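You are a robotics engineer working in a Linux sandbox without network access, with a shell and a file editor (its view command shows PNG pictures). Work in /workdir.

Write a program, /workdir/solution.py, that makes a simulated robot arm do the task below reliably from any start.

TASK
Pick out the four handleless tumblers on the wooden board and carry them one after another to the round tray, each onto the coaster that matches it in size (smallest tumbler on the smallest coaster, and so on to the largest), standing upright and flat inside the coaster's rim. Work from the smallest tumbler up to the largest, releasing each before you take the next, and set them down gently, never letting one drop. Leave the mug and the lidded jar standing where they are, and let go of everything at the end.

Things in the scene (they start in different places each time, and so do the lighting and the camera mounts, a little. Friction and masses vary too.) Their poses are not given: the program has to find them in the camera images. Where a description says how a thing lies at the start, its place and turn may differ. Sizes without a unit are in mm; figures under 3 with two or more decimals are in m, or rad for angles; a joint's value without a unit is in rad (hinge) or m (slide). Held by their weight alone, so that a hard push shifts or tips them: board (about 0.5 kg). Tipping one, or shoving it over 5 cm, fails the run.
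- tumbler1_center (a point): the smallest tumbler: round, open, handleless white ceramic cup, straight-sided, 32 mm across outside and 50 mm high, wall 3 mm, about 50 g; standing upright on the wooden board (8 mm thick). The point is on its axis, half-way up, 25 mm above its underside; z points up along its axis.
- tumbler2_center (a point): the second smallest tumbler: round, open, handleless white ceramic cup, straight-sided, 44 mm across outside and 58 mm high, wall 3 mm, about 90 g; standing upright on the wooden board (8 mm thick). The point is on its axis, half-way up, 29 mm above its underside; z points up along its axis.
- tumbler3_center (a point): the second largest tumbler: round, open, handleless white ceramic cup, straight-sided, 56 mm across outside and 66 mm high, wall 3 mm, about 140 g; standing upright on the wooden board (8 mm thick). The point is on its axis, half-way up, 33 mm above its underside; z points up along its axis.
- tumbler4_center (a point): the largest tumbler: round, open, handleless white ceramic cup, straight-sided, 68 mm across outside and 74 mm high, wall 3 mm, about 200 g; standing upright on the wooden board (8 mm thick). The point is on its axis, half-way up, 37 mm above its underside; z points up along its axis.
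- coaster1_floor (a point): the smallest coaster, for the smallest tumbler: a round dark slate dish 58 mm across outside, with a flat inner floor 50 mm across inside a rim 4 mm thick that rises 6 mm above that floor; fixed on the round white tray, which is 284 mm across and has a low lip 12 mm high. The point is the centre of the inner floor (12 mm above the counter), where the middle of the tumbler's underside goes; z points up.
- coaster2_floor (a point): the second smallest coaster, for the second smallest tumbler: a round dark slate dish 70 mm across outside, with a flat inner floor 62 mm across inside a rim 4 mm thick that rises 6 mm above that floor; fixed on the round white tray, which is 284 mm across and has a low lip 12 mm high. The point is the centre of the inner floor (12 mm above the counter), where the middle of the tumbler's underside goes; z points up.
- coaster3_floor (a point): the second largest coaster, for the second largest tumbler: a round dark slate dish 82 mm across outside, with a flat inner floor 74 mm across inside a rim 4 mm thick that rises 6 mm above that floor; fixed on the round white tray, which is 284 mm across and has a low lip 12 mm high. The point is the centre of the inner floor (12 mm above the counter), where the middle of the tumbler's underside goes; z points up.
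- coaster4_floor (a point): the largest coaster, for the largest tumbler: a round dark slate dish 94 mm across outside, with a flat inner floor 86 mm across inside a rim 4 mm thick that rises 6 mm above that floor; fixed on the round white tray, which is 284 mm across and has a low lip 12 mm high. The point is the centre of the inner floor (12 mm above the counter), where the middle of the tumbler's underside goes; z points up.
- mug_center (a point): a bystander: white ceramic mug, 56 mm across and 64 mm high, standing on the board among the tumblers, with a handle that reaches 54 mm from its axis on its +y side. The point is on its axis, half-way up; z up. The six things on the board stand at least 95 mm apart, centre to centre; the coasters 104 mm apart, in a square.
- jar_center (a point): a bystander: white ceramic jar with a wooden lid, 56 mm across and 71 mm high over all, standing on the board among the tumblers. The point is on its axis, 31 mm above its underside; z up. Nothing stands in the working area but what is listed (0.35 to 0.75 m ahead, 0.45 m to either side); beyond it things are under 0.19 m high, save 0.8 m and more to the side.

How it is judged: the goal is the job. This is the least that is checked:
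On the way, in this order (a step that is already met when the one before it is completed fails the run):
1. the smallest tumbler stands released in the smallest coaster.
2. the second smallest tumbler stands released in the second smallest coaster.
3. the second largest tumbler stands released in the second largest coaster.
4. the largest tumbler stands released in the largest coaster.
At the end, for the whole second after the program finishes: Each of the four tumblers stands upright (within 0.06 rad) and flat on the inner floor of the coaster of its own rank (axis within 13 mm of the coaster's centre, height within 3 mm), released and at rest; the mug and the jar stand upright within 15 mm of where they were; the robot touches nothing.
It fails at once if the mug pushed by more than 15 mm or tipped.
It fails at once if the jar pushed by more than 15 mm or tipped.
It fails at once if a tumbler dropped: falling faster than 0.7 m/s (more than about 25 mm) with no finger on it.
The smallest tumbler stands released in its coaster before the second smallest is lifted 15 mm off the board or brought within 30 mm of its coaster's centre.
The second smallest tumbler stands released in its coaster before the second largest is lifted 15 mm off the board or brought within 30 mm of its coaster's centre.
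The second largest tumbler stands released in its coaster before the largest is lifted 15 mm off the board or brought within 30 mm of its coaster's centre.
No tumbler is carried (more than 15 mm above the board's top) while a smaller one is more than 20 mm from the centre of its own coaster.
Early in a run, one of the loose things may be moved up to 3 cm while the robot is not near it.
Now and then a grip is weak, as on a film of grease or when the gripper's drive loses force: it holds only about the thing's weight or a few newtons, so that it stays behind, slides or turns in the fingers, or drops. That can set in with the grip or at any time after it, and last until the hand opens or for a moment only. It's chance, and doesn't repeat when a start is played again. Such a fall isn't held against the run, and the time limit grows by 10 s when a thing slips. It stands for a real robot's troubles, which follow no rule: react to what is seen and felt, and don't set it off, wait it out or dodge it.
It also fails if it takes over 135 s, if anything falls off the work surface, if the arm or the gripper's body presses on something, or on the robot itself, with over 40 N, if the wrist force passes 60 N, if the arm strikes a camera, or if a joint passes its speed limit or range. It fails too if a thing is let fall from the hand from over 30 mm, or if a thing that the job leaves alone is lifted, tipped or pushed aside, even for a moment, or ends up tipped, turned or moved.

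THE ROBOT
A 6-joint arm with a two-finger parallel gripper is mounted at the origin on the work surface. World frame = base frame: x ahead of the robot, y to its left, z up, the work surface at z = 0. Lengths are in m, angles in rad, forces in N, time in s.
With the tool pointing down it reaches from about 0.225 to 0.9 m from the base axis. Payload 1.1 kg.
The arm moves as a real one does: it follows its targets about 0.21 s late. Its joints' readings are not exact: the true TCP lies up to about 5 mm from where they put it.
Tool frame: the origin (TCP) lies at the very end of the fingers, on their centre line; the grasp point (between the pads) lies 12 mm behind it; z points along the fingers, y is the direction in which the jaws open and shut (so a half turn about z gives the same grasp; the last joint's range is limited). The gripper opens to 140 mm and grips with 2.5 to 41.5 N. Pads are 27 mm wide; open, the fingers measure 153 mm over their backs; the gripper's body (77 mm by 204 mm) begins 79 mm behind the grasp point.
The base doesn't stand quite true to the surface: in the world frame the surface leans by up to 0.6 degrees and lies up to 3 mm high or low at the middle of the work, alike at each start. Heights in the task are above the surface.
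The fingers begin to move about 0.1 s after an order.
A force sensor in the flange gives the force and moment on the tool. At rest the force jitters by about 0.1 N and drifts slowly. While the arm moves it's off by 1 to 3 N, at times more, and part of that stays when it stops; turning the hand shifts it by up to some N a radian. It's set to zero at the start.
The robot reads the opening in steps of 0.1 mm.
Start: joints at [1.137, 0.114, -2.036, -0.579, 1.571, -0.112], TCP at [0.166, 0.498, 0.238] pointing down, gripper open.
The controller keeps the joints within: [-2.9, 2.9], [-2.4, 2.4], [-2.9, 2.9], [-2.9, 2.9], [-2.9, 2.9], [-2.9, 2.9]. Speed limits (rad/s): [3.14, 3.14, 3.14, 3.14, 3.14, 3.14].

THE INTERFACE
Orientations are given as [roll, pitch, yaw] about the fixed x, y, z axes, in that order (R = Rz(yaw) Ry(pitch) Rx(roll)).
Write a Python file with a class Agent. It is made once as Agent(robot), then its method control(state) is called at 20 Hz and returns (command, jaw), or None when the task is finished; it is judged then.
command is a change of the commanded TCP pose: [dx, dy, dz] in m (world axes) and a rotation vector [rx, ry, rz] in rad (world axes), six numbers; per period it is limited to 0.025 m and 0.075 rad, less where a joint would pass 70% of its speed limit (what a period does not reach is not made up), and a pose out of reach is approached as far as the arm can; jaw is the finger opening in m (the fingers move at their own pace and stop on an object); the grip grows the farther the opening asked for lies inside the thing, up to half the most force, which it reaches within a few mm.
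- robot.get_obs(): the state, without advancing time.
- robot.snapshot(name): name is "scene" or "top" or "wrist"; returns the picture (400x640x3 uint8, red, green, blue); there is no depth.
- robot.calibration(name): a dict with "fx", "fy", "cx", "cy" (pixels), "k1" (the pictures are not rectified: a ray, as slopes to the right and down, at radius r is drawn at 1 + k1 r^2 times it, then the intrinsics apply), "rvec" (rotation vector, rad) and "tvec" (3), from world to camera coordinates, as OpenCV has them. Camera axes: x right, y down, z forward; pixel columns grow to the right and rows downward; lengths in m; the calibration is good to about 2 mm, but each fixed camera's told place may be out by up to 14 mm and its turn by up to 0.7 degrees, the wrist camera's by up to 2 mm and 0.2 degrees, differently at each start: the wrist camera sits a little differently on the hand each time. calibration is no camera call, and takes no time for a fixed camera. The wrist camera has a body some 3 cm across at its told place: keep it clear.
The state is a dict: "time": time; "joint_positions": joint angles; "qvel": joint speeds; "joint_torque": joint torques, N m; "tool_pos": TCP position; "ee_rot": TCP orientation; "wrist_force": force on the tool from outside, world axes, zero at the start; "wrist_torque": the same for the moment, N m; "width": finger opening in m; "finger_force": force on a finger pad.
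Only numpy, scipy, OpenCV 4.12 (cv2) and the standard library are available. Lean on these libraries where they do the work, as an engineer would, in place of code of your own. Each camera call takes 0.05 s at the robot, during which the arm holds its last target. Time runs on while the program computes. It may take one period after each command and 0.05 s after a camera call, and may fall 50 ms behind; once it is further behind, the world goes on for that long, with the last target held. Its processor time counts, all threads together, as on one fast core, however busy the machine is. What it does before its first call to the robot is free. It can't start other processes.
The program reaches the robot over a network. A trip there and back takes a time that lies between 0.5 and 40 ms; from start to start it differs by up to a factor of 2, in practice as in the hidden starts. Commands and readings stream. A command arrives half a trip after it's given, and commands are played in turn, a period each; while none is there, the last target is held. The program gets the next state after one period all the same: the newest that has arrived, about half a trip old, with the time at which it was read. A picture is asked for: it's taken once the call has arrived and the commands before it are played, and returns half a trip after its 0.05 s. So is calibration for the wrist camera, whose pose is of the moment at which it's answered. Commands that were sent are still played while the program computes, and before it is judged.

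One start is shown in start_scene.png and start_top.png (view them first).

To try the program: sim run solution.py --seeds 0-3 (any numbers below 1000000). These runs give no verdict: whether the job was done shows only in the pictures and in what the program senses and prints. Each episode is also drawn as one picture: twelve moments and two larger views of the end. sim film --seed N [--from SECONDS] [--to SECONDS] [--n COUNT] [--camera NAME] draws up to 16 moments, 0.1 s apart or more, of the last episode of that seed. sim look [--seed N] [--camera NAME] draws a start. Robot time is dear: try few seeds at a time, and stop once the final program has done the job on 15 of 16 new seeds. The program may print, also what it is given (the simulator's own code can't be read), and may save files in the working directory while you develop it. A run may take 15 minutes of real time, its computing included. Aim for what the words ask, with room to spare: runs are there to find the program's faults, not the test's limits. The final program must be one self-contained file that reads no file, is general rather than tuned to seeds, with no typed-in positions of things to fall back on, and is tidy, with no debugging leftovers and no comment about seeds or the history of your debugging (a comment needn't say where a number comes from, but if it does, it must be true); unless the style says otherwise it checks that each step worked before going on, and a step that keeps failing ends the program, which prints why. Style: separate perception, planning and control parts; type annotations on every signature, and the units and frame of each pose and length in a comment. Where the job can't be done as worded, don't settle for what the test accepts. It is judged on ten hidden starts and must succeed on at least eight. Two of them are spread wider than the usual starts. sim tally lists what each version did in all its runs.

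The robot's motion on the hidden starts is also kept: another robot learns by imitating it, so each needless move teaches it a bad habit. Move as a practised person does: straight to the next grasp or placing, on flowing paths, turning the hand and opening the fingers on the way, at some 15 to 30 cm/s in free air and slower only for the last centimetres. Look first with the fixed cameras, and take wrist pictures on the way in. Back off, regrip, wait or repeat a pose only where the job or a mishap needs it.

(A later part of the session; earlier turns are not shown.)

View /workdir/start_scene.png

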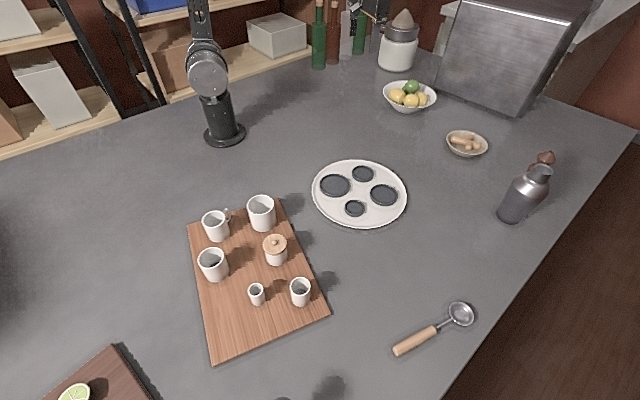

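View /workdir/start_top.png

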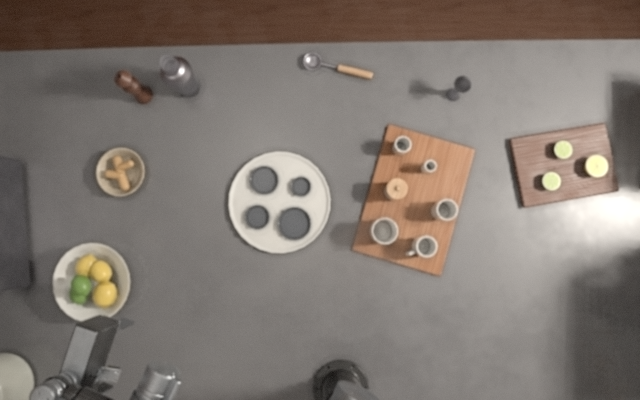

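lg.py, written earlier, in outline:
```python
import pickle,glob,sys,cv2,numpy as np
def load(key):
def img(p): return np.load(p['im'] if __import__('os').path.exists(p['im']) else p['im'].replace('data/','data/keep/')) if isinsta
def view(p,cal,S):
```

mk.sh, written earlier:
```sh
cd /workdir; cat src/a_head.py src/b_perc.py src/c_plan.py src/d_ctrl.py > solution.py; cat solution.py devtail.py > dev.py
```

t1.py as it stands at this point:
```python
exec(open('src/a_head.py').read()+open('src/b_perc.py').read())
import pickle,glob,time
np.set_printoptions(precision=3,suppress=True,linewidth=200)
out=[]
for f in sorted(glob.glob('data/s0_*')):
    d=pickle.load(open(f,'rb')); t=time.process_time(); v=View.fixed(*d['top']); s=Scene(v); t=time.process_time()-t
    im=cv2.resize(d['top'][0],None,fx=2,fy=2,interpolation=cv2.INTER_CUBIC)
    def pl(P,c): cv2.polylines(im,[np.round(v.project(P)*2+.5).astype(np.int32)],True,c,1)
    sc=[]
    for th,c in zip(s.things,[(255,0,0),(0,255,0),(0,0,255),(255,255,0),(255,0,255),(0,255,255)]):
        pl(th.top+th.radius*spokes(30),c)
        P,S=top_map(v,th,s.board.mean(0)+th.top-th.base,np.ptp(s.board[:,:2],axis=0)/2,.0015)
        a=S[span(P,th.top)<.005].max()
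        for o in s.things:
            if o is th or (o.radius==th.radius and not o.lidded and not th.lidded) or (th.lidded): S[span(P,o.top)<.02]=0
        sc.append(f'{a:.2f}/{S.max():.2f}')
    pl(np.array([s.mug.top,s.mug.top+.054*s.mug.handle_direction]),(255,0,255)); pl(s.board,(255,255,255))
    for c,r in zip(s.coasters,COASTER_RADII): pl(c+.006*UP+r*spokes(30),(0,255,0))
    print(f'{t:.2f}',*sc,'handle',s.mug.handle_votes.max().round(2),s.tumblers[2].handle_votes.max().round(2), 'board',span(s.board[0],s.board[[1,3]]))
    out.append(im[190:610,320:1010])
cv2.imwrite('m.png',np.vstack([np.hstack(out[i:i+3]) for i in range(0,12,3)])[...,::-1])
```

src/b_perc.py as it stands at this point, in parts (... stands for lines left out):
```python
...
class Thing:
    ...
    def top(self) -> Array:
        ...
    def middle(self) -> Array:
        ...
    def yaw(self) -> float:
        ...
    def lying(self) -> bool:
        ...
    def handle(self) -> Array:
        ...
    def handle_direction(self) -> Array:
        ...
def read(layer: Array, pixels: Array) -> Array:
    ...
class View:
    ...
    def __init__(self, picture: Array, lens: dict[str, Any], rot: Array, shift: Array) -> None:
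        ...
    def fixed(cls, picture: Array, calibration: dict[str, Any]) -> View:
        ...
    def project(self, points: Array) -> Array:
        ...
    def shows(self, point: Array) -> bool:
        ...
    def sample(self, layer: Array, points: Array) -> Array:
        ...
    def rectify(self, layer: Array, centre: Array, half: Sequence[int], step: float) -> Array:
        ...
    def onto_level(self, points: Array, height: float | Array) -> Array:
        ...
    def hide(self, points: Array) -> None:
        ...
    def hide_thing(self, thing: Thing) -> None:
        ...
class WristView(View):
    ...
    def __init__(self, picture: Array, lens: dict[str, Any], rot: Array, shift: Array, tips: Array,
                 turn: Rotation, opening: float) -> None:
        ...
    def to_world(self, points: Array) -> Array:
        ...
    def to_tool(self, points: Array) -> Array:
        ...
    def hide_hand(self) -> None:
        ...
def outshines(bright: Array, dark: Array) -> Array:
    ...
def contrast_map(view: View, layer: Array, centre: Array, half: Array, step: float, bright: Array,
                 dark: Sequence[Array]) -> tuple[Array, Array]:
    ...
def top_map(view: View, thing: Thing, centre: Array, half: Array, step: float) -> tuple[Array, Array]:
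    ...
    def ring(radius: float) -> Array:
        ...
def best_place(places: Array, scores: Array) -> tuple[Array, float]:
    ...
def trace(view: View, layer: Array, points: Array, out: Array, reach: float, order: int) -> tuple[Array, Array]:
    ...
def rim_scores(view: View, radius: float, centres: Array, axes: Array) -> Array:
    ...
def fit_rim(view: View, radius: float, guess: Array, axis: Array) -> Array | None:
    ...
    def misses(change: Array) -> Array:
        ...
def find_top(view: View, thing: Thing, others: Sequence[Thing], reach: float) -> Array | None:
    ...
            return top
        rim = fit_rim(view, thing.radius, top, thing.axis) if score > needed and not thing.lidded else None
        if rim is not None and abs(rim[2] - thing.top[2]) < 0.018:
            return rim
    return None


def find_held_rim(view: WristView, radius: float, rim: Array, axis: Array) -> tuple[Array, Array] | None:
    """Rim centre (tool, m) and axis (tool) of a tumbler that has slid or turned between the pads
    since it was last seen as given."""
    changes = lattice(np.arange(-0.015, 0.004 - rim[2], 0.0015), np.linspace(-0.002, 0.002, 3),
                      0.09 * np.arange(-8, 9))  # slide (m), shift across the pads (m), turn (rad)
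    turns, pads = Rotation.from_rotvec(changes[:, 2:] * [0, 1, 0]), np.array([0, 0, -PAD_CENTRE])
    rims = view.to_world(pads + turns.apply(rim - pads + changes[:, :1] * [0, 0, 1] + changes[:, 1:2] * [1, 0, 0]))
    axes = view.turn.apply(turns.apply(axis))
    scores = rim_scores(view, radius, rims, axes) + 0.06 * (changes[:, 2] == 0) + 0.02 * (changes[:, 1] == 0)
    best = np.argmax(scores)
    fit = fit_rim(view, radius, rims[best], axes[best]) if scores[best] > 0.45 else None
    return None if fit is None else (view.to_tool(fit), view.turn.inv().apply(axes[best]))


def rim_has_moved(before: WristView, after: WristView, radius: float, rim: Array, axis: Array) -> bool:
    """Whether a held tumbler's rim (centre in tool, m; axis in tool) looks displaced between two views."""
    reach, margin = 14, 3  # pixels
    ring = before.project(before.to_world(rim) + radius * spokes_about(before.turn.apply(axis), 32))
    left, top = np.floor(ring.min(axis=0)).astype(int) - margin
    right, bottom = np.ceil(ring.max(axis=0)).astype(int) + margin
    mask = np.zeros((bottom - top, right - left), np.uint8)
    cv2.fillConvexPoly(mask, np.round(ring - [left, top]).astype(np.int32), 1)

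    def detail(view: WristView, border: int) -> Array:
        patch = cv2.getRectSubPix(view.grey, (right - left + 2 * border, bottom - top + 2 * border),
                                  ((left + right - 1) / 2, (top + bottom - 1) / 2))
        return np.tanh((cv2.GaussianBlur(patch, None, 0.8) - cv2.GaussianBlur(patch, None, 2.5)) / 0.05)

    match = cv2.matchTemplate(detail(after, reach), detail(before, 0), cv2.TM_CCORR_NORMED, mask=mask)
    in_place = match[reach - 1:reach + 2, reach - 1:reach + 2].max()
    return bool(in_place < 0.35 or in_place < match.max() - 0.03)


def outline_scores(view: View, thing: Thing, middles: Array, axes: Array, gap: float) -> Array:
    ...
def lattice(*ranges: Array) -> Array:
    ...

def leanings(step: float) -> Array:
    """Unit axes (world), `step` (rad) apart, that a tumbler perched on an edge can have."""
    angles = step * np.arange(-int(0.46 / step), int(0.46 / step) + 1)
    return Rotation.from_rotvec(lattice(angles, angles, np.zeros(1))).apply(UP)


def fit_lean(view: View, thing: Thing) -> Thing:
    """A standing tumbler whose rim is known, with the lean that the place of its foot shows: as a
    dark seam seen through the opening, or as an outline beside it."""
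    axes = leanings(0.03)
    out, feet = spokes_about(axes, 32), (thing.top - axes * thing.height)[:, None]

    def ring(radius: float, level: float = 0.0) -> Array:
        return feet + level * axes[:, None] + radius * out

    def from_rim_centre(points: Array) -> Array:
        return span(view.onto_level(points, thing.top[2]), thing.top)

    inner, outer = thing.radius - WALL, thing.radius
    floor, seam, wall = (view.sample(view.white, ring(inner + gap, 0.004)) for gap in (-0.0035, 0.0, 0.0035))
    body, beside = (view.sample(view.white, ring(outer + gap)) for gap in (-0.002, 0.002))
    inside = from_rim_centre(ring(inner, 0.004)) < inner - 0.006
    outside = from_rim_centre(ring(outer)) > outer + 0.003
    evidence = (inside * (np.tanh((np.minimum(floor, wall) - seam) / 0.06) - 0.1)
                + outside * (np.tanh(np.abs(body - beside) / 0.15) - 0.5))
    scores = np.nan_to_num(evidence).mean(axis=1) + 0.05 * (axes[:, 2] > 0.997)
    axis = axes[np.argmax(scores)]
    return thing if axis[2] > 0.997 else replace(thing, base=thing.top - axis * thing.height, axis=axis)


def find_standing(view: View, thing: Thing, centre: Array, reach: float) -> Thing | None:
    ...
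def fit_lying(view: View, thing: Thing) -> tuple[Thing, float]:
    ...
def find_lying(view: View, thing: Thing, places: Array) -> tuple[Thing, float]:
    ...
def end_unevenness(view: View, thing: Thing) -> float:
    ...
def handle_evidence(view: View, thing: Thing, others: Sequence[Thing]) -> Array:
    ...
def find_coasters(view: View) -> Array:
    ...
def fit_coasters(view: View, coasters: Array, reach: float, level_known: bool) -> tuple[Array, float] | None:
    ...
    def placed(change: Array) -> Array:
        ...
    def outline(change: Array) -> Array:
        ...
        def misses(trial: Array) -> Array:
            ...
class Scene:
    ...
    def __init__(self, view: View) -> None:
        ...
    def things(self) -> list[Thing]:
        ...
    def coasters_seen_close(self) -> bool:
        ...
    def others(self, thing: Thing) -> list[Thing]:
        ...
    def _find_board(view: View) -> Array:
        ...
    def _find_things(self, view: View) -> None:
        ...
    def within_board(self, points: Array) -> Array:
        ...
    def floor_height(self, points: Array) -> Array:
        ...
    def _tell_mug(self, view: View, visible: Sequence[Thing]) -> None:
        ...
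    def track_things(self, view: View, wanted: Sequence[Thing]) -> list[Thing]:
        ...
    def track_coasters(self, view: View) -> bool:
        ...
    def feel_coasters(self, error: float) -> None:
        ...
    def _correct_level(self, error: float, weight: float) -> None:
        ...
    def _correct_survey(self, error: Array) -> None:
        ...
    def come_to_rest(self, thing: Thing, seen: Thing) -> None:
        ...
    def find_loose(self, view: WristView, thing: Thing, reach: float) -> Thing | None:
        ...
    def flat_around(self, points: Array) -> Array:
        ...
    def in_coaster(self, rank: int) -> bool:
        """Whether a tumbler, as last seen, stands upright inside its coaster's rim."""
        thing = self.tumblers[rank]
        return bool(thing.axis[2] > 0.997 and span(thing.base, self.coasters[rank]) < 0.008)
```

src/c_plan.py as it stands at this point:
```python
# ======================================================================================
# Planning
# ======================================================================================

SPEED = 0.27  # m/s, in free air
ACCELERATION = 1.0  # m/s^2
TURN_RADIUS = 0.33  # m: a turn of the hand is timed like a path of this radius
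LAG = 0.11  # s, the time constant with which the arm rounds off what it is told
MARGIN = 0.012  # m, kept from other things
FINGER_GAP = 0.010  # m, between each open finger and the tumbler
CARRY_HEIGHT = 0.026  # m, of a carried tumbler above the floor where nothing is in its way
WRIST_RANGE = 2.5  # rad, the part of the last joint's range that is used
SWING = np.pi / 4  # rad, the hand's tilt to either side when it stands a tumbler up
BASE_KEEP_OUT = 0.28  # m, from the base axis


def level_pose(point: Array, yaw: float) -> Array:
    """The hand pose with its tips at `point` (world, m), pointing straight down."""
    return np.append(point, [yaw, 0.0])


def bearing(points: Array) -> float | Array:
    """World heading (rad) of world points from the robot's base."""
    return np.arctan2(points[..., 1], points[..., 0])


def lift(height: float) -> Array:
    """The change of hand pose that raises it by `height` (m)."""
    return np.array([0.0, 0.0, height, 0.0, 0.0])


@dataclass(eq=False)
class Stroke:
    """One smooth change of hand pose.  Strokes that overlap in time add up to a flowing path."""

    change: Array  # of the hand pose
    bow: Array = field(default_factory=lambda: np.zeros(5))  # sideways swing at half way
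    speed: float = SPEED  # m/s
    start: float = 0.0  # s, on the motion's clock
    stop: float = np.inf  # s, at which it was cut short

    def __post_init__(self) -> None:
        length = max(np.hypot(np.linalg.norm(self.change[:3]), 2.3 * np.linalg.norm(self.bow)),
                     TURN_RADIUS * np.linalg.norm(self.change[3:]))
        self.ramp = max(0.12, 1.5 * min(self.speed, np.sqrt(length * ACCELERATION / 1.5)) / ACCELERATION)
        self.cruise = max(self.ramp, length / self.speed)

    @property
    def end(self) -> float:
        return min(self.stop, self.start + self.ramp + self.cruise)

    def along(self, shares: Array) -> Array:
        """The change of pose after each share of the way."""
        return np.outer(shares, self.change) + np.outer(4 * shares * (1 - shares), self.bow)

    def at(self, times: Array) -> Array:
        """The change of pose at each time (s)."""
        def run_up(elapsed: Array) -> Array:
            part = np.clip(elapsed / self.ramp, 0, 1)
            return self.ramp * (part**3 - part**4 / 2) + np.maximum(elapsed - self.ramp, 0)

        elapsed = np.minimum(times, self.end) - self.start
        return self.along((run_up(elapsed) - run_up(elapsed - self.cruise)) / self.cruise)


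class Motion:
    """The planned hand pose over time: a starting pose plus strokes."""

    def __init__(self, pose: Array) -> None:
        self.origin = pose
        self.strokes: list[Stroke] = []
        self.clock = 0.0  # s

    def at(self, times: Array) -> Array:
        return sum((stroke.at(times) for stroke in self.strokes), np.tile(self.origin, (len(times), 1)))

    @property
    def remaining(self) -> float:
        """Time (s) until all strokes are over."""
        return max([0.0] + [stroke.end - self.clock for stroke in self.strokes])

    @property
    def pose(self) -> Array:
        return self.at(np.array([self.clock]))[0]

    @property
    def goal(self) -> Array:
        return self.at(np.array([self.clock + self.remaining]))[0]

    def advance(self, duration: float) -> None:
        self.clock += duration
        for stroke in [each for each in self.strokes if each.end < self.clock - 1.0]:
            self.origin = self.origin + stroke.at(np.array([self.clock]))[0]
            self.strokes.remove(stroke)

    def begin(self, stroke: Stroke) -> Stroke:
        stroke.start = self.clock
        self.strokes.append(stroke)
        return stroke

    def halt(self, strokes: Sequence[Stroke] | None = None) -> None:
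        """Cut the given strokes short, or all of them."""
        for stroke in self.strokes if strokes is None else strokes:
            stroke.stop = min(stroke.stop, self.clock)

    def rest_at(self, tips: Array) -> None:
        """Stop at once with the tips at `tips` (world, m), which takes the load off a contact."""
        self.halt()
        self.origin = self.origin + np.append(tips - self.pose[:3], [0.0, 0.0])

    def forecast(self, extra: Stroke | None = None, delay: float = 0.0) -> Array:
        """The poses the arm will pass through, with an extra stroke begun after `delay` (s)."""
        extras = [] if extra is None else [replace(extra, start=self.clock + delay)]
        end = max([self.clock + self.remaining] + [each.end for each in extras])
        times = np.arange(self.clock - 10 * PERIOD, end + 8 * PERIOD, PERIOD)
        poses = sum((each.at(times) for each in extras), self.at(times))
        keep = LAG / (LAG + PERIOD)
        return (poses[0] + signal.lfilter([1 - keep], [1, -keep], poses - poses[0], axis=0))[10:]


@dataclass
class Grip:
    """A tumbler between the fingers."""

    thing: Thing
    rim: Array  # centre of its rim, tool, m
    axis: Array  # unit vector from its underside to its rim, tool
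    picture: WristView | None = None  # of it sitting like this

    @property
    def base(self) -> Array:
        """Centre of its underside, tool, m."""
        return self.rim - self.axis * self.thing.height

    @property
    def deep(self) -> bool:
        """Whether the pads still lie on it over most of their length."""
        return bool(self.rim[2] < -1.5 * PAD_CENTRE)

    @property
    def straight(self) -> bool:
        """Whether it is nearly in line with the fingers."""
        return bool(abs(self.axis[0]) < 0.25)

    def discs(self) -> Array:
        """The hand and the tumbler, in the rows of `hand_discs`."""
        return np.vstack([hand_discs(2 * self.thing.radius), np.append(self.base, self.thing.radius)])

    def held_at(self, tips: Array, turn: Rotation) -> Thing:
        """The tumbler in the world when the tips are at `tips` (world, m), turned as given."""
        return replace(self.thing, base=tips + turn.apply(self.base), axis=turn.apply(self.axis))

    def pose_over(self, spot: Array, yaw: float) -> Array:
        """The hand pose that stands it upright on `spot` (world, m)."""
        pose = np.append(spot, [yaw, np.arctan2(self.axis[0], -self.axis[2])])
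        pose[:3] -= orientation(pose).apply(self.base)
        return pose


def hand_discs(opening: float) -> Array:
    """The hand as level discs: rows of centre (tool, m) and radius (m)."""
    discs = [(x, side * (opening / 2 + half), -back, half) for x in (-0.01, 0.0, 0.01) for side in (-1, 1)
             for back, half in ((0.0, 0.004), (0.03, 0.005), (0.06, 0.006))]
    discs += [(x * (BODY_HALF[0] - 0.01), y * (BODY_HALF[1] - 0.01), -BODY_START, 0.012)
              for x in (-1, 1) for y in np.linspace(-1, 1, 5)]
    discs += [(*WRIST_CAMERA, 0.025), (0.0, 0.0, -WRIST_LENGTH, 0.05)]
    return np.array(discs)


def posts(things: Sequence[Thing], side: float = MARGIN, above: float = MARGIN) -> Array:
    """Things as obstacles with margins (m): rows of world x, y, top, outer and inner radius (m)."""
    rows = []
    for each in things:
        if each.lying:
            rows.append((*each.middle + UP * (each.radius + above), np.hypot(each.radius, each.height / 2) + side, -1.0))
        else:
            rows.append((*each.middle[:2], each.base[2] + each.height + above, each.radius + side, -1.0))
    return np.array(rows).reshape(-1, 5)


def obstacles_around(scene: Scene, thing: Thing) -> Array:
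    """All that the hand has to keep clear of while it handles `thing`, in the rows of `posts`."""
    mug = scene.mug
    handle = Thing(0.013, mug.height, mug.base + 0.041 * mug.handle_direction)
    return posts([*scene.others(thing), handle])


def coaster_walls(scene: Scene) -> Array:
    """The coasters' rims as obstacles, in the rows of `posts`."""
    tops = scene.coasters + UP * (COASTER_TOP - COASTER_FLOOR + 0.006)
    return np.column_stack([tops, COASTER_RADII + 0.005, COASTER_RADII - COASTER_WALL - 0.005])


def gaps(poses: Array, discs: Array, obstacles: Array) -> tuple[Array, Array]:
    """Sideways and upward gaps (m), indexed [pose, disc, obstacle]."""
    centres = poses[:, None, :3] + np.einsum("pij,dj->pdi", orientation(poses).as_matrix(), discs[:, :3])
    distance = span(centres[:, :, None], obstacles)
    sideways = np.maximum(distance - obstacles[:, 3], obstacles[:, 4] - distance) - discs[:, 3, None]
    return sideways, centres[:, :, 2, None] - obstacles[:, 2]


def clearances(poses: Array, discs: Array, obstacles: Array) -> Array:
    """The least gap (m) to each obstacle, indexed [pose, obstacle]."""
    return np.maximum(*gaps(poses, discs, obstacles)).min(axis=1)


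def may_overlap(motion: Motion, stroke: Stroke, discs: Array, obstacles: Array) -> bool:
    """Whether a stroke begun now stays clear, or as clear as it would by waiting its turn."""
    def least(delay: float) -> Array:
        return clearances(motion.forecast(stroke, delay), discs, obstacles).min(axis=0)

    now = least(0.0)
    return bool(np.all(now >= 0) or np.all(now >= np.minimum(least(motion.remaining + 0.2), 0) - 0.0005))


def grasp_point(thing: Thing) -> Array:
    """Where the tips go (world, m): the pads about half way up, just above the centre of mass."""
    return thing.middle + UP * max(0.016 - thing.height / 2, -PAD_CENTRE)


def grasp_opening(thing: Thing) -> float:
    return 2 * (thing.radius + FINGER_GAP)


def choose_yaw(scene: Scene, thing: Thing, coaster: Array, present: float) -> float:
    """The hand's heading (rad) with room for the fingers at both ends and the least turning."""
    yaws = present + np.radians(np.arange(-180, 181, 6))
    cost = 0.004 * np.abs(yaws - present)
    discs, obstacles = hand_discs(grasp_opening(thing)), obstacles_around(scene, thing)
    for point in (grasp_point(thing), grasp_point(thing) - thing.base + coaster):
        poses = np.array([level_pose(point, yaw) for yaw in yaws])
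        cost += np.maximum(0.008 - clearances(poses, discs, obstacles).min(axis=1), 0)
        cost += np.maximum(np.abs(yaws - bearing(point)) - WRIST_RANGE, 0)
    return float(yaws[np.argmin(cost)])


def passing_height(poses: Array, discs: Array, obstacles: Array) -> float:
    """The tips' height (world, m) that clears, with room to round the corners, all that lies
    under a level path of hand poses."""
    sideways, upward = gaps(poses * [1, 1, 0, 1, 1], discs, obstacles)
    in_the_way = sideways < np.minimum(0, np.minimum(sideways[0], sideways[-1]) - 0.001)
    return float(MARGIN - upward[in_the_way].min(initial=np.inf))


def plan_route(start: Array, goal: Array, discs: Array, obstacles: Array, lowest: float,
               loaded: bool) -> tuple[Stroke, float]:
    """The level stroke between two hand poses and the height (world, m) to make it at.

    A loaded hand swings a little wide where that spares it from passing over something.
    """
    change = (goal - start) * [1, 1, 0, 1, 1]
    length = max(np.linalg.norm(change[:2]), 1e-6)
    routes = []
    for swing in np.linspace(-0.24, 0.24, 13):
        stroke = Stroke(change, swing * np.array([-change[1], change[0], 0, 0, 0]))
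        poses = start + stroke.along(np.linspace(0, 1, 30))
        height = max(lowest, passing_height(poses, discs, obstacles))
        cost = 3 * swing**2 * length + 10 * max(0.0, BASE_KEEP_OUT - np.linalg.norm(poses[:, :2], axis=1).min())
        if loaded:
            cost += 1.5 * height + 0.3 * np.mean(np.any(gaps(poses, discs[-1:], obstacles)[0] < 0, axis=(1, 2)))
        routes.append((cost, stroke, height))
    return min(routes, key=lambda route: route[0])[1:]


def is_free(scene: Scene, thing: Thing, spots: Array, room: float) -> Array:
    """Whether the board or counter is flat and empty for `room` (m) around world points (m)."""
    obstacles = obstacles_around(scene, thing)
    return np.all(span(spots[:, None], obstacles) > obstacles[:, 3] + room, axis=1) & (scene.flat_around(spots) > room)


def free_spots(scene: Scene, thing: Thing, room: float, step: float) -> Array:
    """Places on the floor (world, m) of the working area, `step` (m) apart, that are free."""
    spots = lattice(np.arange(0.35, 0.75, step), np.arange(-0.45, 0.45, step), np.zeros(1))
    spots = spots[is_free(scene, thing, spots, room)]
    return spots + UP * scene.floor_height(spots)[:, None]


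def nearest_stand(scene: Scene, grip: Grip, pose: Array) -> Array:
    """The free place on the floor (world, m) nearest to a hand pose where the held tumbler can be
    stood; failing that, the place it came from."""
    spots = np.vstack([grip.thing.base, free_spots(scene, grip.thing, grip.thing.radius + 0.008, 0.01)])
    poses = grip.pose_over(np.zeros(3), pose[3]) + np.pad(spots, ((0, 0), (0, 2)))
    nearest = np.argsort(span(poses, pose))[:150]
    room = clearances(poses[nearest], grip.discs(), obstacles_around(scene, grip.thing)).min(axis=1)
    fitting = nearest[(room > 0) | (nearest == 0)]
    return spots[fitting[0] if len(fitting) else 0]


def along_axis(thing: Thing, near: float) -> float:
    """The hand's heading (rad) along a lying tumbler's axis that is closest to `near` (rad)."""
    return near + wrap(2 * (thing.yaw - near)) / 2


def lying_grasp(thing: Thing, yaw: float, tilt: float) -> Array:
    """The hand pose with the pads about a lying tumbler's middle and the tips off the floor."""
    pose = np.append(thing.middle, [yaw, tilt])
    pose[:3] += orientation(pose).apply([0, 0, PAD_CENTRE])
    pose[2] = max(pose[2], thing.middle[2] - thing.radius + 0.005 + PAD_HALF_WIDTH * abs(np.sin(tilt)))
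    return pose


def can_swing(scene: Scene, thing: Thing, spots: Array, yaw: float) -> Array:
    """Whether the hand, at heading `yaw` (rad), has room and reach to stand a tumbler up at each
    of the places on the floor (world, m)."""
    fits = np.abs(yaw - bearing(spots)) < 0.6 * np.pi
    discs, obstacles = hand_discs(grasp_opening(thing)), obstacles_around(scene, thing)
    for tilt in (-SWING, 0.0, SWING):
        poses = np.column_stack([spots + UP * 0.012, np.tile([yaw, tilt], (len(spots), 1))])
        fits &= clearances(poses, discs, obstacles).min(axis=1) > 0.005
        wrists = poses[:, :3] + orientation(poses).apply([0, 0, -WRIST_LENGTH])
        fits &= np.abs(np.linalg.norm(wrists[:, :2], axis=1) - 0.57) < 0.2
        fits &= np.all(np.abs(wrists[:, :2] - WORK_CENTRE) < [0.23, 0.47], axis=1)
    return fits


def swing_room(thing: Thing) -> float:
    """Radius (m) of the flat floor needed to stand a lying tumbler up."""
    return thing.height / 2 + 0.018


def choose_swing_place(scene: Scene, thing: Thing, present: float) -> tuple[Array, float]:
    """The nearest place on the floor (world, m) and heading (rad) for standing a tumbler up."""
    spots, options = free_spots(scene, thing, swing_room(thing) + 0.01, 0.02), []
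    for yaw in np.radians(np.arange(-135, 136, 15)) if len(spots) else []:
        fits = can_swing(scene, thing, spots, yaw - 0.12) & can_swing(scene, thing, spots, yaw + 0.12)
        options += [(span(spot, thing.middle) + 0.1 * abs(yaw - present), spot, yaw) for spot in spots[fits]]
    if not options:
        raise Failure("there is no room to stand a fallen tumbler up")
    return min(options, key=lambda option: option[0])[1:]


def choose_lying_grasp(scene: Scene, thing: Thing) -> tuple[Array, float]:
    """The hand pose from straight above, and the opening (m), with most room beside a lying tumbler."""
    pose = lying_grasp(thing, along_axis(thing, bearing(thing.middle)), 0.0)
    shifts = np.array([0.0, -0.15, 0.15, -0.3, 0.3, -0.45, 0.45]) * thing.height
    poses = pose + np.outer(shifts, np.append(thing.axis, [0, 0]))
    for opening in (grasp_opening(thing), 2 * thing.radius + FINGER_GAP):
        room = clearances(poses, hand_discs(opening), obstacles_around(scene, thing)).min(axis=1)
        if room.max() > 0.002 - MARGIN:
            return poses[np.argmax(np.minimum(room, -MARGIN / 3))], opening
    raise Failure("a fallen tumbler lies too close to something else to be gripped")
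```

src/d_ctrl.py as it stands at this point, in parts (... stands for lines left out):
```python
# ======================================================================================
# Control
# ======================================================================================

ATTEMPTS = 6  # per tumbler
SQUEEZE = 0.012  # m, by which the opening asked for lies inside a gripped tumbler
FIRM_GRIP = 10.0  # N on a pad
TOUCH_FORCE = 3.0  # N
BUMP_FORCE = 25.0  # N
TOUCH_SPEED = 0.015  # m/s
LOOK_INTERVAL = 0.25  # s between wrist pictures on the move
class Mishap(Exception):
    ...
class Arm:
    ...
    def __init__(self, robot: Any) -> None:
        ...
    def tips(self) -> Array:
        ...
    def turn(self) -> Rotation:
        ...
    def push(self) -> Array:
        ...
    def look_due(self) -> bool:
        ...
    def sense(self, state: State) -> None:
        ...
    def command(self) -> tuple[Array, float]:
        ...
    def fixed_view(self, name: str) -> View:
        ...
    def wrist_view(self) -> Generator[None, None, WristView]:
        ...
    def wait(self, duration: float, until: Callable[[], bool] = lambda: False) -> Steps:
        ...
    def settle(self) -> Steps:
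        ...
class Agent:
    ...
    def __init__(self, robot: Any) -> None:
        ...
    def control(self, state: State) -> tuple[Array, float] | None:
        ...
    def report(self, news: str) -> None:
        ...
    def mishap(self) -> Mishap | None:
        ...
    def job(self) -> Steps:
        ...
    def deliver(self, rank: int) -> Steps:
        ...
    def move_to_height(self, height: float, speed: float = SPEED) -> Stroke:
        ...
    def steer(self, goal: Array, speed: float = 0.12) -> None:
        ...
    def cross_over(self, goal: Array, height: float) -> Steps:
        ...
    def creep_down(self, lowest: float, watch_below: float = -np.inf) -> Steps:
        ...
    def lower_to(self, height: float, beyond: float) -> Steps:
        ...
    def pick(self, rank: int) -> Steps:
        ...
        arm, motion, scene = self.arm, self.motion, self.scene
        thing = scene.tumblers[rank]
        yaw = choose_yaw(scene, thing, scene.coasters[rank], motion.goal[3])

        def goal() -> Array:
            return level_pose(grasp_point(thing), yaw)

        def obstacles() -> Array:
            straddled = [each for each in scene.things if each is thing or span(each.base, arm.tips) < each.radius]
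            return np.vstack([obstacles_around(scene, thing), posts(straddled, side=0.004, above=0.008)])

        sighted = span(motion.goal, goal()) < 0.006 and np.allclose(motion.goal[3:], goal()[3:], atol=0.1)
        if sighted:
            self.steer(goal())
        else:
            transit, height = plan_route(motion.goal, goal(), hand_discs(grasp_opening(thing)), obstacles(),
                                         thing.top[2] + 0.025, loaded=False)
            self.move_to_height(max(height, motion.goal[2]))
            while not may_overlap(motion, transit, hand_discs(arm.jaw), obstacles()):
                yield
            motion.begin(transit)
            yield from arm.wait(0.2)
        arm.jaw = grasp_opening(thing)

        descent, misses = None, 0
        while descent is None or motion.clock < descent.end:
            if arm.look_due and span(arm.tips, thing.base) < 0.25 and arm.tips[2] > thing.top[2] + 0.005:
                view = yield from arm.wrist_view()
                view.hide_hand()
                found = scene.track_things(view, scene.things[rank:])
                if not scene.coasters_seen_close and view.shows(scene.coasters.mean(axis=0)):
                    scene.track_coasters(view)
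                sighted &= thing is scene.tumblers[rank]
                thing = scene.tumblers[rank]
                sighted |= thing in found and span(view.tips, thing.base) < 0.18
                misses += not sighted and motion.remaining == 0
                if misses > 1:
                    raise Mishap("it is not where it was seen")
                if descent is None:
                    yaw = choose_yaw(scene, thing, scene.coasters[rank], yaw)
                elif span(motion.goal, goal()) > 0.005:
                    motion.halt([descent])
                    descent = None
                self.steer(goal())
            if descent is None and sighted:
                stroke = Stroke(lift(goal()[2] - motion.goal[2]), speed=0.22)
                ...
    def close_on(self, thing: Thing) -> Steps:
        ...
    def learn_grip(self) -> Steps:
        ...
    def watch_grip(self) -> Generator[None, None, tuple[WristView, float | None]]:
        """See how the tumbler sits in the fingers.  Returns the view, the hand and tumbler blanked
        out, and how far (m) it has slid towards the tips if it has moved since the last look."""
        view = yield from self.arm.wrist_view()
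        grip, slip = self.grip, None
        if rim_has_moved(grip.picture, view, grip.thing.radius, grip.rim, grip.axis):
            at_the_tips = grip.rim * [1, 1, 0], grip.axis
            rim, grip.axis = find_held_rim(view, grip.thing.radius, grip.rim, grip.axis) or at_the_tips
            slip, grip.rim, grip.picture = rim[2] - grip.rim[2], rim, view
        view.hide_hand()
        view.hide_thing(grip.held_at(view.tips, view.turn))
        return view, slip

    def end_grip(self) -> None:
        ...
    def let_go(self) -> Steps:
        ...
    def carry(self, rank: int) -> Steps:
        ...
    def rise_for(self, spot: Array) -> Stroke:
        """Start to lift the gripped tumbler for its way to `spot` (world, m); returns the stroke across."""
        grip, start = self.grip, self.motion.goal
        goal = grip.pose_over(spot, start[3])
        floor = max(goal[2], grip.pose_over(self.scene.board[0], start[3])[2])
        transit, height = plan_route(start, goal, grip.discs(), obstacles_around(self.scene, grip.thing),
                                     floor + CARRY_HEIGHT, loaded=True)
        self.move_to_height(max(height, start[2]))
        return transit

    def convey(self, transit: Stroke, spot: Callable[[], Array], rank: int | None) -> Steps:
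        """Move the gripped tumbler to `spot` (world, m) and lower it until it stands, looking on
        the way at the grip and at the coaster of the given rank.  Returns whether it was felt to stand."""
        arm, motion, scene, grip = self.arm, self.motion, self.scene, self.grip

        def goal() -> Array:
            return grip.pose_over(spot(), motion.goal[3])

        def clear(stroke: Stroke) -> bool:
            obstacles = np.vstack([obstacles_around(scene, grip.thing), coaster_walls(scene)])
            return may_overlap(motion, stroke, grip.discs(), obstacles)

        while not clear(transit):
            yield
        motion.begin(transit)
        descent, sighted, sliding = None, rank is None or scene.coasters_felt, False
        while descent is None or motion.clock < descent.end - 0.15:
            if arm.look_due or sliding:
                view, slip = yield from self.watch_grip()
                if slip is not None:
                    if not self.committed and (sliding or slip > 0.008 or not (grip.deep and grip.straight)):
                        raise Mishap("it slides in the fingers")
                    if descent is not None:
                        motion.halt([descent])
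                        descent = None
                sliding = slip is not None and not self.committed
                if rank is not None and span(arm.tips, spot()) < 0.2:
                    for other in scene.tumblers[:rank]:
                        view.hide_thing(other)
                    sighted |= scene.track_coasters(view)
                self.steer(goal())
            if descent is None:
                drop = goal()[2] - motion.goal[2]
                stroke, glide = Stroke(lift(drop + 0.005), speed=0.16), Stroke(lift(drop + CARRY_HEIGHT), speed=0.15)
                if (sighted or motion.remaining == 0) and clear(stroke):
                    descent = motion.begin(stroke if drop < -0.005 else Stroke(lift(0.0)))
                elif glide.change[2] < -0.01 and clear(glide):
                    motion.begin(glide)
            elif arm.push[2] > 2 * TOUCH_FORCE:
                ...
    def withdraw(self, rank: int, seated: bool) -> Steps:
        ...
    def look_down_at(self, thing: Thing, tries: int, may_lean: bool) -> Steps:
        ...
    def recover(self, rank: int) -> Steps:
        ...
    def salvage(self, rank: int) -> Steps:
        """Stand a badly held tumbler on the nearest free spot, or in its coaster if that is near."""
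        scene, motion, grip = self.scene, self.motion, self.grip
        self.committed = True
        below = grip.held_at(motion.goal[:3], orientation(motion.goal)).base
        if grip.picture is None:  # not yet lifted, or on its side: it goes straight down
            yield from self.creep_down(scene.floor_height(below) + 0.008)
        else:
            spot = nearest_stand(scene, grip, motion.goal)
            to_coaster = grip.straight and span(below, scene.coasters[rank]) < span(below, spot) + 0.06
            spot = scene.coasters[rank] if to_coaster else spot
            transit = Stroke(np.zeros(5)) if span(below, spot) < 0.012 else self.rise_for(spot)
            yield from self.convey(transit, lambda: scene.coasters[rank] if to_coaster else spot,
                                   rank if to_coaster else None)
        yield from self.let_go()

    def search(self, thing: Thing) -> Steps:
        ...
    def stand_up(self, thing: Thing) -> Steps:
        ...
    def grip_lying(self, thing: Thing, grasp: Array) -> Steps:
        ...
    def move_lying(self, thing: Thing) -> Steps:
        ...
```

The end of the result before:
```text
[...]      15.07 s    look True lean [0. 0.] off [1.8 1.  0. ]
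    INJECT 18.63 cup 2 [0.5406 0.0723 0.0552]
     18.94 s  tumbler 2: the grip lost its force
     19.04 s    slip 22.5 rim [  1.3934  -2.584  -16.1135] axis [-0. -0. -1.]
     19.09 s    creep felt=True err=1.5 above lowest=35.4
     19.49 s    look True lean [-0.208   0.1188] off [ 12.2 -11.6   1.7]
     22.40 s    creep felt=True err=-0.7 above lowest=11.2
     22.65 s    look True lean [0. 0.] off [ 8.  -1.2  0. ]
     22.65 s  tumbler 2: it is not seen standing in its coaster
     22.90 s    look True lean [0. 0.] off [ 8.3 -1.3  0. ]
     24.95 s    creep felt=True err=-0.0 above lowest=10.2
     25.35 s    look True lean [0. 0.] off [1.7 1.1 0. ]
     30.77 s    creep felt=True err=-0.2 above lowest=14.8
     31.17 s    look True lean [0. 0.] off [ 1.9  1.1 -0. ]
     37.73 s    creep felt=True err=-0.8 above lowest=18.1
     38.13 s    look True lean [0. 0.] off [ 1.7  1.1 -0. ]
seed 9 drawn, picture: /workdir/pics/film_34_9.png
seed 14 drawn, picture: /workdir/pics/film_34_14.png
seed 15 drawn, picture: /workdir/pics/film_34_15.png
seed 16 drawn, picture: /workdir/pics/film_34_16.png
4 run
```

```bash
cd /workdir; python3 lg.py 1327804 16.1 17.2 | cut -c1-150; cp m.png m1.png; cat > t14.py <<'E'
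from lg import *
I=[]
for key in sys.argv[1:]:
    rows,pics,cal,S=load(key)
    for p in pics:
        if p['n']=='wrist' and p['row']<len(rows) and rows[p['row']][1][4]<-.7: I.append(cv2.resize(img(p)[110:260,220:370],None,fx=3,fy=3,interpolation=cv2.INTER_CUBIC))
sheet(I)
E
python3 t14.py 5713614 6301457
```

View /workdir/m1.png

View /workdir/m.png

```text
16.10 [ 0.4554 -0.0321  0.056   0.0971  0.    ] [0.4377 0.0324 0.0567] 0.032 0.0419 20.8 [ 0.8 -2.3 -0.4] 0.003
16.15 [ 0.4592 -0.0451  0.056   0.0971  0.    ] [0.4413 0.0202 0.0567] 0.032 0.0419 20.8 [ 1.  -1.4 -1.2] 0.000
16.20 [ 0.465  -0.0645  0.056   0.0971  0.    ] [0.4448 0.0077 0.0567] 0.032 0.0419 20.8 [ 1.3 -1.8 -1.5] 0.000
16.25 [ 0.4707 -0.0839  0.056   0.0971  0.    ] [ 0.4486 -0.0051  0.0567] 0.032 0.0419 20.8 [ 1.7 -1.3 -1.3] 0.009
16.35 [ 0.4745 -0.0969  0.056   0.0971  0.    ] [ 0.4567 -0.0319  0.0567] 0.032 0.0419 20.8 [ 1.8 -2.1 -0.6] 0.000
16.40 [ 0.4783 -0.1098  0.056   0.0971  0.    ] [ 0.4603 -0.0442  0.0567] 0.032 0.0419 20.8 [ 0.6 -1.1 -0.2] 0.000
16.45 [ 0.4841 -0.1292  0.056   0.0971  0.    ] [ 0.464  -0.0568  0.0567] 0.032 0.0438 0.0 [ 1.7 -1.3 -0.8] 0.000
16.50 [ 0.4843 -0.1299  0.056   0.0971  0.    ] [ 0.4679 -0.0696  0.0568] 0.032 0.0445 0.0 [ 0.5 -0.1 -0.6] 0.013
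16.55 [ 0.4849 -0.132   0.056   0.0971  0.    ] [ 0.472  -0.083   0.0569] 0.032 0.0448 0.0 [ 1.4 -1.9 -0.3] 0.003
16.60 [ 0.4861 -0.1361  0.056   0.0971  0.    ] [ 0.476  -0.0965  0.0569] 0.032 0.0449 0.2 [ 1.4 -3.3 -0.4] 0.000
16.65 [ 0.4893 -0.1468  0.056   0.0971  0.    ] [ 0.4792 -0.1078  0.0568] 0.032 0.0436 20.4 [ 1.9 -2.9  0. ] 0.000
16.70 [ 0.4938 -0.1622  0.056   0.0971  0.0037] [ 0.4813 -0.1164  0.0567] 0.032 0.0436 20.4 [ 1.8 -3.2  0.1] 0.035
16.80 [ 0.4974 -0.1741  0.056   0.0971  0.0143] [ 0.4848 -0.1303  0.0565] 0.032 0.0436 20.4 [ 1.3 -2.8 -0.7] 0.001
16.85 [ 0.5012 -0.1863  0.0559  0.0971  0.0309] [ 0.4867 -0.1367  0.0565] 0.032 0.0436 20.4 [ 1.3 -2.  -1.1] 0.002
16.90 [ 0.5062 -0.2026  0.055   0.0971  0.0582] [ 0.4892 -0.1444  0.0567] 0.032 0.0436 20.4 [ 0.8 -1.9 -1.3] 0.000
16.95 [ 0.4927 -0.1479  0.0614  0.0971  0.0601] [ 0.493  -0.148   0.0562] 0.032 0.0439 22.6 [-10.5  24.9  25.8] 0.015
17.00 [ 0.4917 -0.1475  0.0648  0.0971  0.0664] [ 0.4993 -0.1519  0.0581] 0.032 0.0449 25.9 [-16.2  33.3  54.9] 0.002
```

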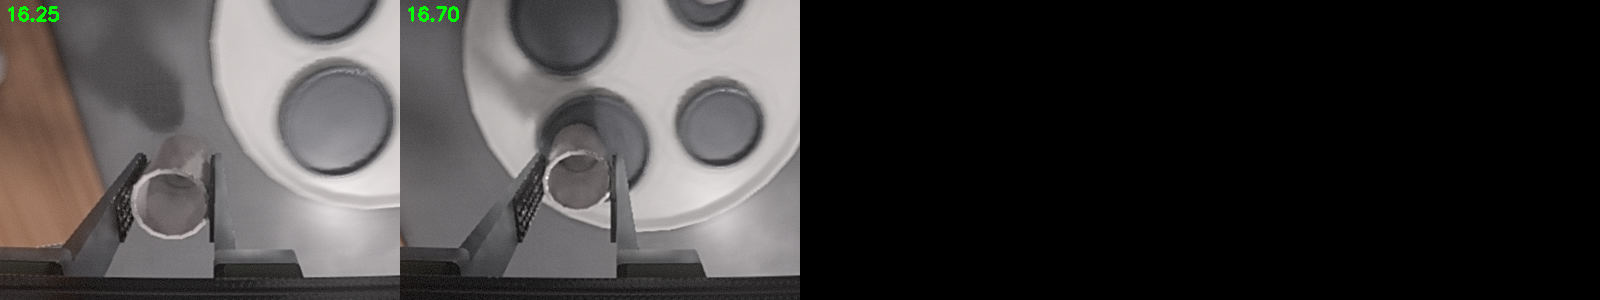

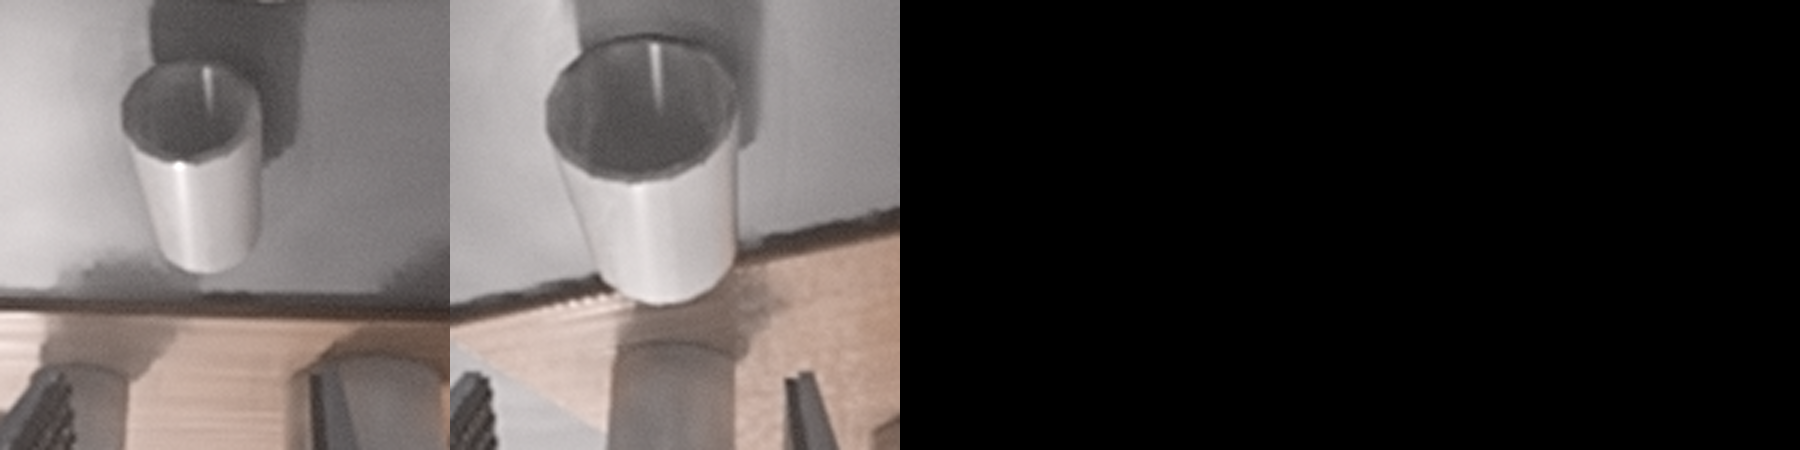

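```bash
cd /workdir; python3 - <<'E'
s=open('src/b_perc.py').read()
s=s.replace('''def fit_lean(view: View, thing: Thing) -> Thing:
    """A standing tumbler whose rim is known, with the lean that the place of its foot shows: as a
    dark seam seen through the opening, or as an outline beside it."""
    axes = leanings(0.03)
''','''def fit_lean(view: View, thing: Thing, axes: Array = leanings(0.03)) -> Thing:
    """A tumbler whose rim is known, with that one of the axes (world) which the place of its foot
    shows: as a dark seam seen through the opening, or as an outline beside it."""
''')
s=s.replace('''    scores = np.nan_to_num(evidence).mean(axis=1) + 0.05 * (axes[:, 2] > 0.997)
    axis = axes[np.argmax(scores)]
    return thing if axis[2] > 0.997 else replace(''','''    unchanged = axes @ thing.axis > UPRIGHT
    best = np.argmax(np.nan_to_num(evidence).mean(axis=1) + 0.05 * unchanged)
    axis = axes[best]
    return thing if unchanged[best] else replace(''')
s=s.replace("thing.axis[2] > 0.997","thing.axis[2] > UPRIGHT")
s=s.replace('''# ======================================================================================

@dataclass(eq=False)
class Thing''','''# ======================================================================================

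UPRIGHT = np.cos(0.07)  # axes closer than this cannot be told apart


@dataclass(eq=False)
class Thing''')
i=s.index('def find_held_rim'); j=s.index('def rim_has_moved')
s=s[:i]+'''def find_held(view: WristView, thing: Thing) -> Thing | None:
    """A tumbler that has slid or turned between the pads since it was where `thing` is."""
    across, jaws, along = view.turn.as_matrix().T
    depth = -view.to_tool(thing.top)[2]

    def turned(angles: Array) -> Array:
        return Rotation.from_rotvec(np.outer(angles, jaws)).apply(thing.axis)

    changes = lattice(np.arange(-0.015, depth + 0.004, 0.002), np.arange(-0.012, 0.0121, 0.0015),
                      np.linspace(-0.45, 0.45, 7))  # slide (m), shift across the pads (m), turn (rad)
    tops, axes = thing.top + np.outer(changes[:, 0], along) + np.outer(changes[:, 1], across), turned(changes[:, 2])
    scores = rim_scores(view, thing.radius, tops, axes) - 0.15 * np.abs(changes[:, 2]) - 8 * np.abs(changes[:, 1])
    best = np.argmax(scores)
    top = fit_rim(view, thing.radius, tops[best], axes[best]) if scores[best] > 0.38 else None
    if top is None:
        return None
    return fit_lean(view, replace(thing, base=top - thing.axis * thing.height), turned(0.03 * np.arange(-16, 17)))


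'''+s[j:]
open('src/b_perc.py','w').write(s)

s=open('src/c_plan.py').read()
s=s.replace("CARRY_HEIGHT = 0.026  # m, of a carried tumbler above the floor where nothing is in its way\n","")
s=s.replace('''    def discs(self) -> Array:
        """The hand and the tumbler, in the rows of `hand_discs`."""
        return np.vstack([hand_discs(2 * self.thing.radius), np.append(self.base, self.thing.radius)])''','''    @property
    def headroom(self) -> float:
        """How high (m) it is carried over things: enough to clear them even if it slides to the tips."""
        return max(-self.rim[2], 2 * MARGIN)

    def discs(self, sag: float = 0.0) -> Array:
        """The hand, and the tumbler `sag` (m) lower than it is, in the rows of `hand_discs`."""
        return np.vstack([hand_discs(2 * self.thing.radius), np.append(self.base + [0, 0, sag], self.thing.radius)])''')
i=s.index('def coaster_walls'); j=s.index('def gaps')
s=s[:i]+'''def tray_walls(scene: Scene) -> Array:
    """The coasters' rims and the tray's lip as obstacles, in the rows of `posts`."""
    tops = scene.coasters + UP * (COASTER_TOP - COASTER_FLOOR + 0.006)
    lip = scene.coasters.mean(axis=0) + UP * (TRAY_LIP - COASTER_FLOOR + 0.006)
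    return np.vstack([np.column_stack([tops, COASTER_RADII + 0.005, COASTER_RADII - COASTER_WALL - 0.005]),
                      np.append(lip, [TRAY_RADIUS + 0.005, TRAY_RADIUS - 0.01])])


'''+s[j:]
open('src/c_plan.py','w').write(s)

s=open('src/d_ctrl.py').read()
s=s.replace("ATTEMPTS = 6","ATTEMPTS = 8").replace("> 0.16\n","> 0.09\n")
s=s.replace('''            at_the_tips = grip.rim * [1, 1, 0], grip.axis
            rim, grip.axis = find_held_rim(view, grip.thing.radius, grip.rim, grip.axis) or at_the_tips
''','''            held = find_held(view, grip.held_at(view.tips, view.turn))
            if held is None:
                rim = grip.rim * [1, 1, 0]  # assume the worst: it hangs by the very tips
            else:
                rim, grip.axis = view.to_tool(held.top), view.turn.inv().apply(held.axis)
''')
s=s.replace('''        transit, height = plan_route(start, goal, grip.discs(), obstacles_around(self.scene, grip.thing),
                                     floor + CARRY_HEIGHT, loaded=True)''','''        transit, height = plan_route(start, goal, grip.discs(sag=grip.headroom - 2 * MARGIN),
                                     obstacles_around(self.scene, grip.thing), floor + grip.headroom, loaded=True)''')
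i=s.index('        def clear(stroke'); j=s.index('            elif arm.push[2] > 2')
s=s[:i]+'''        def obstacles() -> Array:
            return np.vstack([obstacles_around(scene, grip.thing), tray_walls(scene)])

        while not may_overlap(motion, transit, grip.discs(), obstacles()):
            yield
        motion.begin(transit)
        descent, sighted, sliding = None, rank is None or scene.coasters_felt, False
        while descent is None or motion.clock < descent.end - 0.15:
            if arm.look_due or sliding:
                view, slip = yield from self.watch_grip()
                if slip is not None:
                    if descent is not None:
                        motion.halt([descent])
                        descent = None
                    if not self.committed and (sliding or slip > 0.008 or not (grip.deep and grip.straight)):
                        raise Mishap("it slides in the fingers")
                    if (span(arm.tips, motion.goal) > 0.012
                            and clearances(motion.forecast(), grip.discs(), obstacles()).min() < -0.003):
                        raise Mishap("it hangs too low to go on")
                sliding = slip is not None
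                if rank is not None and span(arm.tips, spot()) < 0.2:
                    for other in scene.tumblers[:rank]:
                        view.hide_thing(other)
                    sighted |= scene.track_coasters(view)
                self.steer(goal())
            if descent is None:
                drop = goal()[2] - motion.goal[2]
                stroke = Stroke(lift(min(drop + 0.005, 0.0)), speed=0.1 if self.committed else 0.16)
                glide = Stroke(lift(drop + grip.headroom), speed=0.15)
                if (sighted or motion.remaining == 0) and may_overlap(motion, stroke, grip.discs(), obstacles()):
                    descent = motion.begin(stroke)
                elif glide.change[2] < -0.01 and may_overlap(motion, glide, grip.discs(sag=MARGIN), obstacles()):
                    motion.begin(glide)
'''+s[j:]
s=s.replace('''        below = grip.held_at(motion.goal[:3], orientation(motion.goal)).base
        if grip.picture is None:''','''        if grip.picture is not None:
            yield from self.watch_grip()
        below = grip.held_at(motion.goal[:3], orientation(motion.goal)).base
        if grip.picture is None:''')
open('src/d_ctrl.py','w').write(s)
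E
sh mk.sh; cat > t15.py <<'E'
from lg import *
import time
for key in sys.argv[1:]:
    rows,pics,cal,S=load(key); o=key
    for p in pics:
        if p['n']!='wrist' or p['row']>=len(rows): continue
        a,b=rows[p['row']-1][4],rows[p['row']][4]; st=rows[p['row']][0]
        if a is None or b is None: continue
        k=int(np.clip(round((st['width']-.031)/.012),0,3)); v,tips,turn=view(p,cal,S)
        real=np.abs(a-b).max()>.004
        if not real and int(p['t']*4)%5: continue
        t0=time.process_time(); h=find_held(v,Grip(Thing(*TUMBLER_SIZES[k],0),a-(0 if real else .012)*UP,-UP).held_at(tips,turn)); t0=time.process_time()-t0
        o+=f"\n  {'REAL' if real else 'test'} {p['t']:.2f} {k} {t0:.3f} "+('None' if h is None else f"{(1e3*(v.to_tool(h.top)-a)).round(1)} {turn.inv().apply(h.axis)[0]:.2f}")
    print(o)
E
python3 t15.py 1327804 9810497 4929546
```

```text
1327804
  test 3.88 0 0.028 [ 1.3  0.4 -2.1] -0.00
  REAL 4.63 0 0.023 [0.2 0.1 7. ] 0.00
  REAL 4.78 0 0.020 [ 0.7 -3.  19. ] 0.35
  test 8.76 0 0.032 [ 1.1 -1.8 -3. ] 0.32
  test 10.07 0 0.029 [ 1.3  0.  -1.7] -0.00
  test 15.24 1 0.035 [-1.4 -1.   3. ] 0.00
  test 16.25 1 0.037 [-1.1 -0.9  3.1] 0.00
  REAL 16.70 1 0.028 [-1.3  0.1 27. ] -0.00
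9810497
  test 5.07 0 0.037 [ 0.3 -0.  -0.4] -0.00
  REAL 5.83 0 0.025 [ 6.1  0.7 16.6] 0.00
  test 10.02 0 0.030 [-0.3 -1.3  0.8] -0.00
  test 12.52 0 0.030 [ 2.   0.2 -3. ] 0.00
  test 13.77 0 0.031 [ 0.7 -0.  -1. ] 0.00
  test 17.73 1 0.032 [ 0.2  0.1 -0.4] 0.00
  REAL 18.99 1 0.029 [ 2.1 -1.4 23. ] -0.46
  REAL 21.04 1 0.030 [ 1.8 -3.2 -3. ] -0.38
  test 21.34 1 0.033 [ 0.1 -0.1 -1. ] -0.46
  test 23.90 1 0.032 [ 0.4  0.3 -0.8] -0.30
  test 28.97 2 0.033 [ 0.7  0.3 -1.1] 0.00
  test 35.12 3 0.033 [ 0.5  0.1 -0.8] -0.00
  test 36.38 3 0.037 [ 0.4  0.2 -0.8] -0.00
4929546
  test 3.94 0 0.031 [ 1.1 -1.2 -3. ] -0.00
  test 5.00 0 0.033 [-3.3 -0.9  5. ] -0.00
  REAL 9.91 1 0.027 [ 0.2 -1.4 -1. ] 0.00
  test 10.21 1 0.038 [-3. -1.  5.] 0.00
  test 11.47 1 0.037 [-0.6 -0.4  1.1] 0.00
  test 17.53 2 0.033 [-2.  -0.1  3. ] 0.00
  test 22.70 3 0.034 [ 0.  0. -0.] -0.00
  test 23.80 3 0.034 [-1.1 -1.3  3.1] 0.00
```

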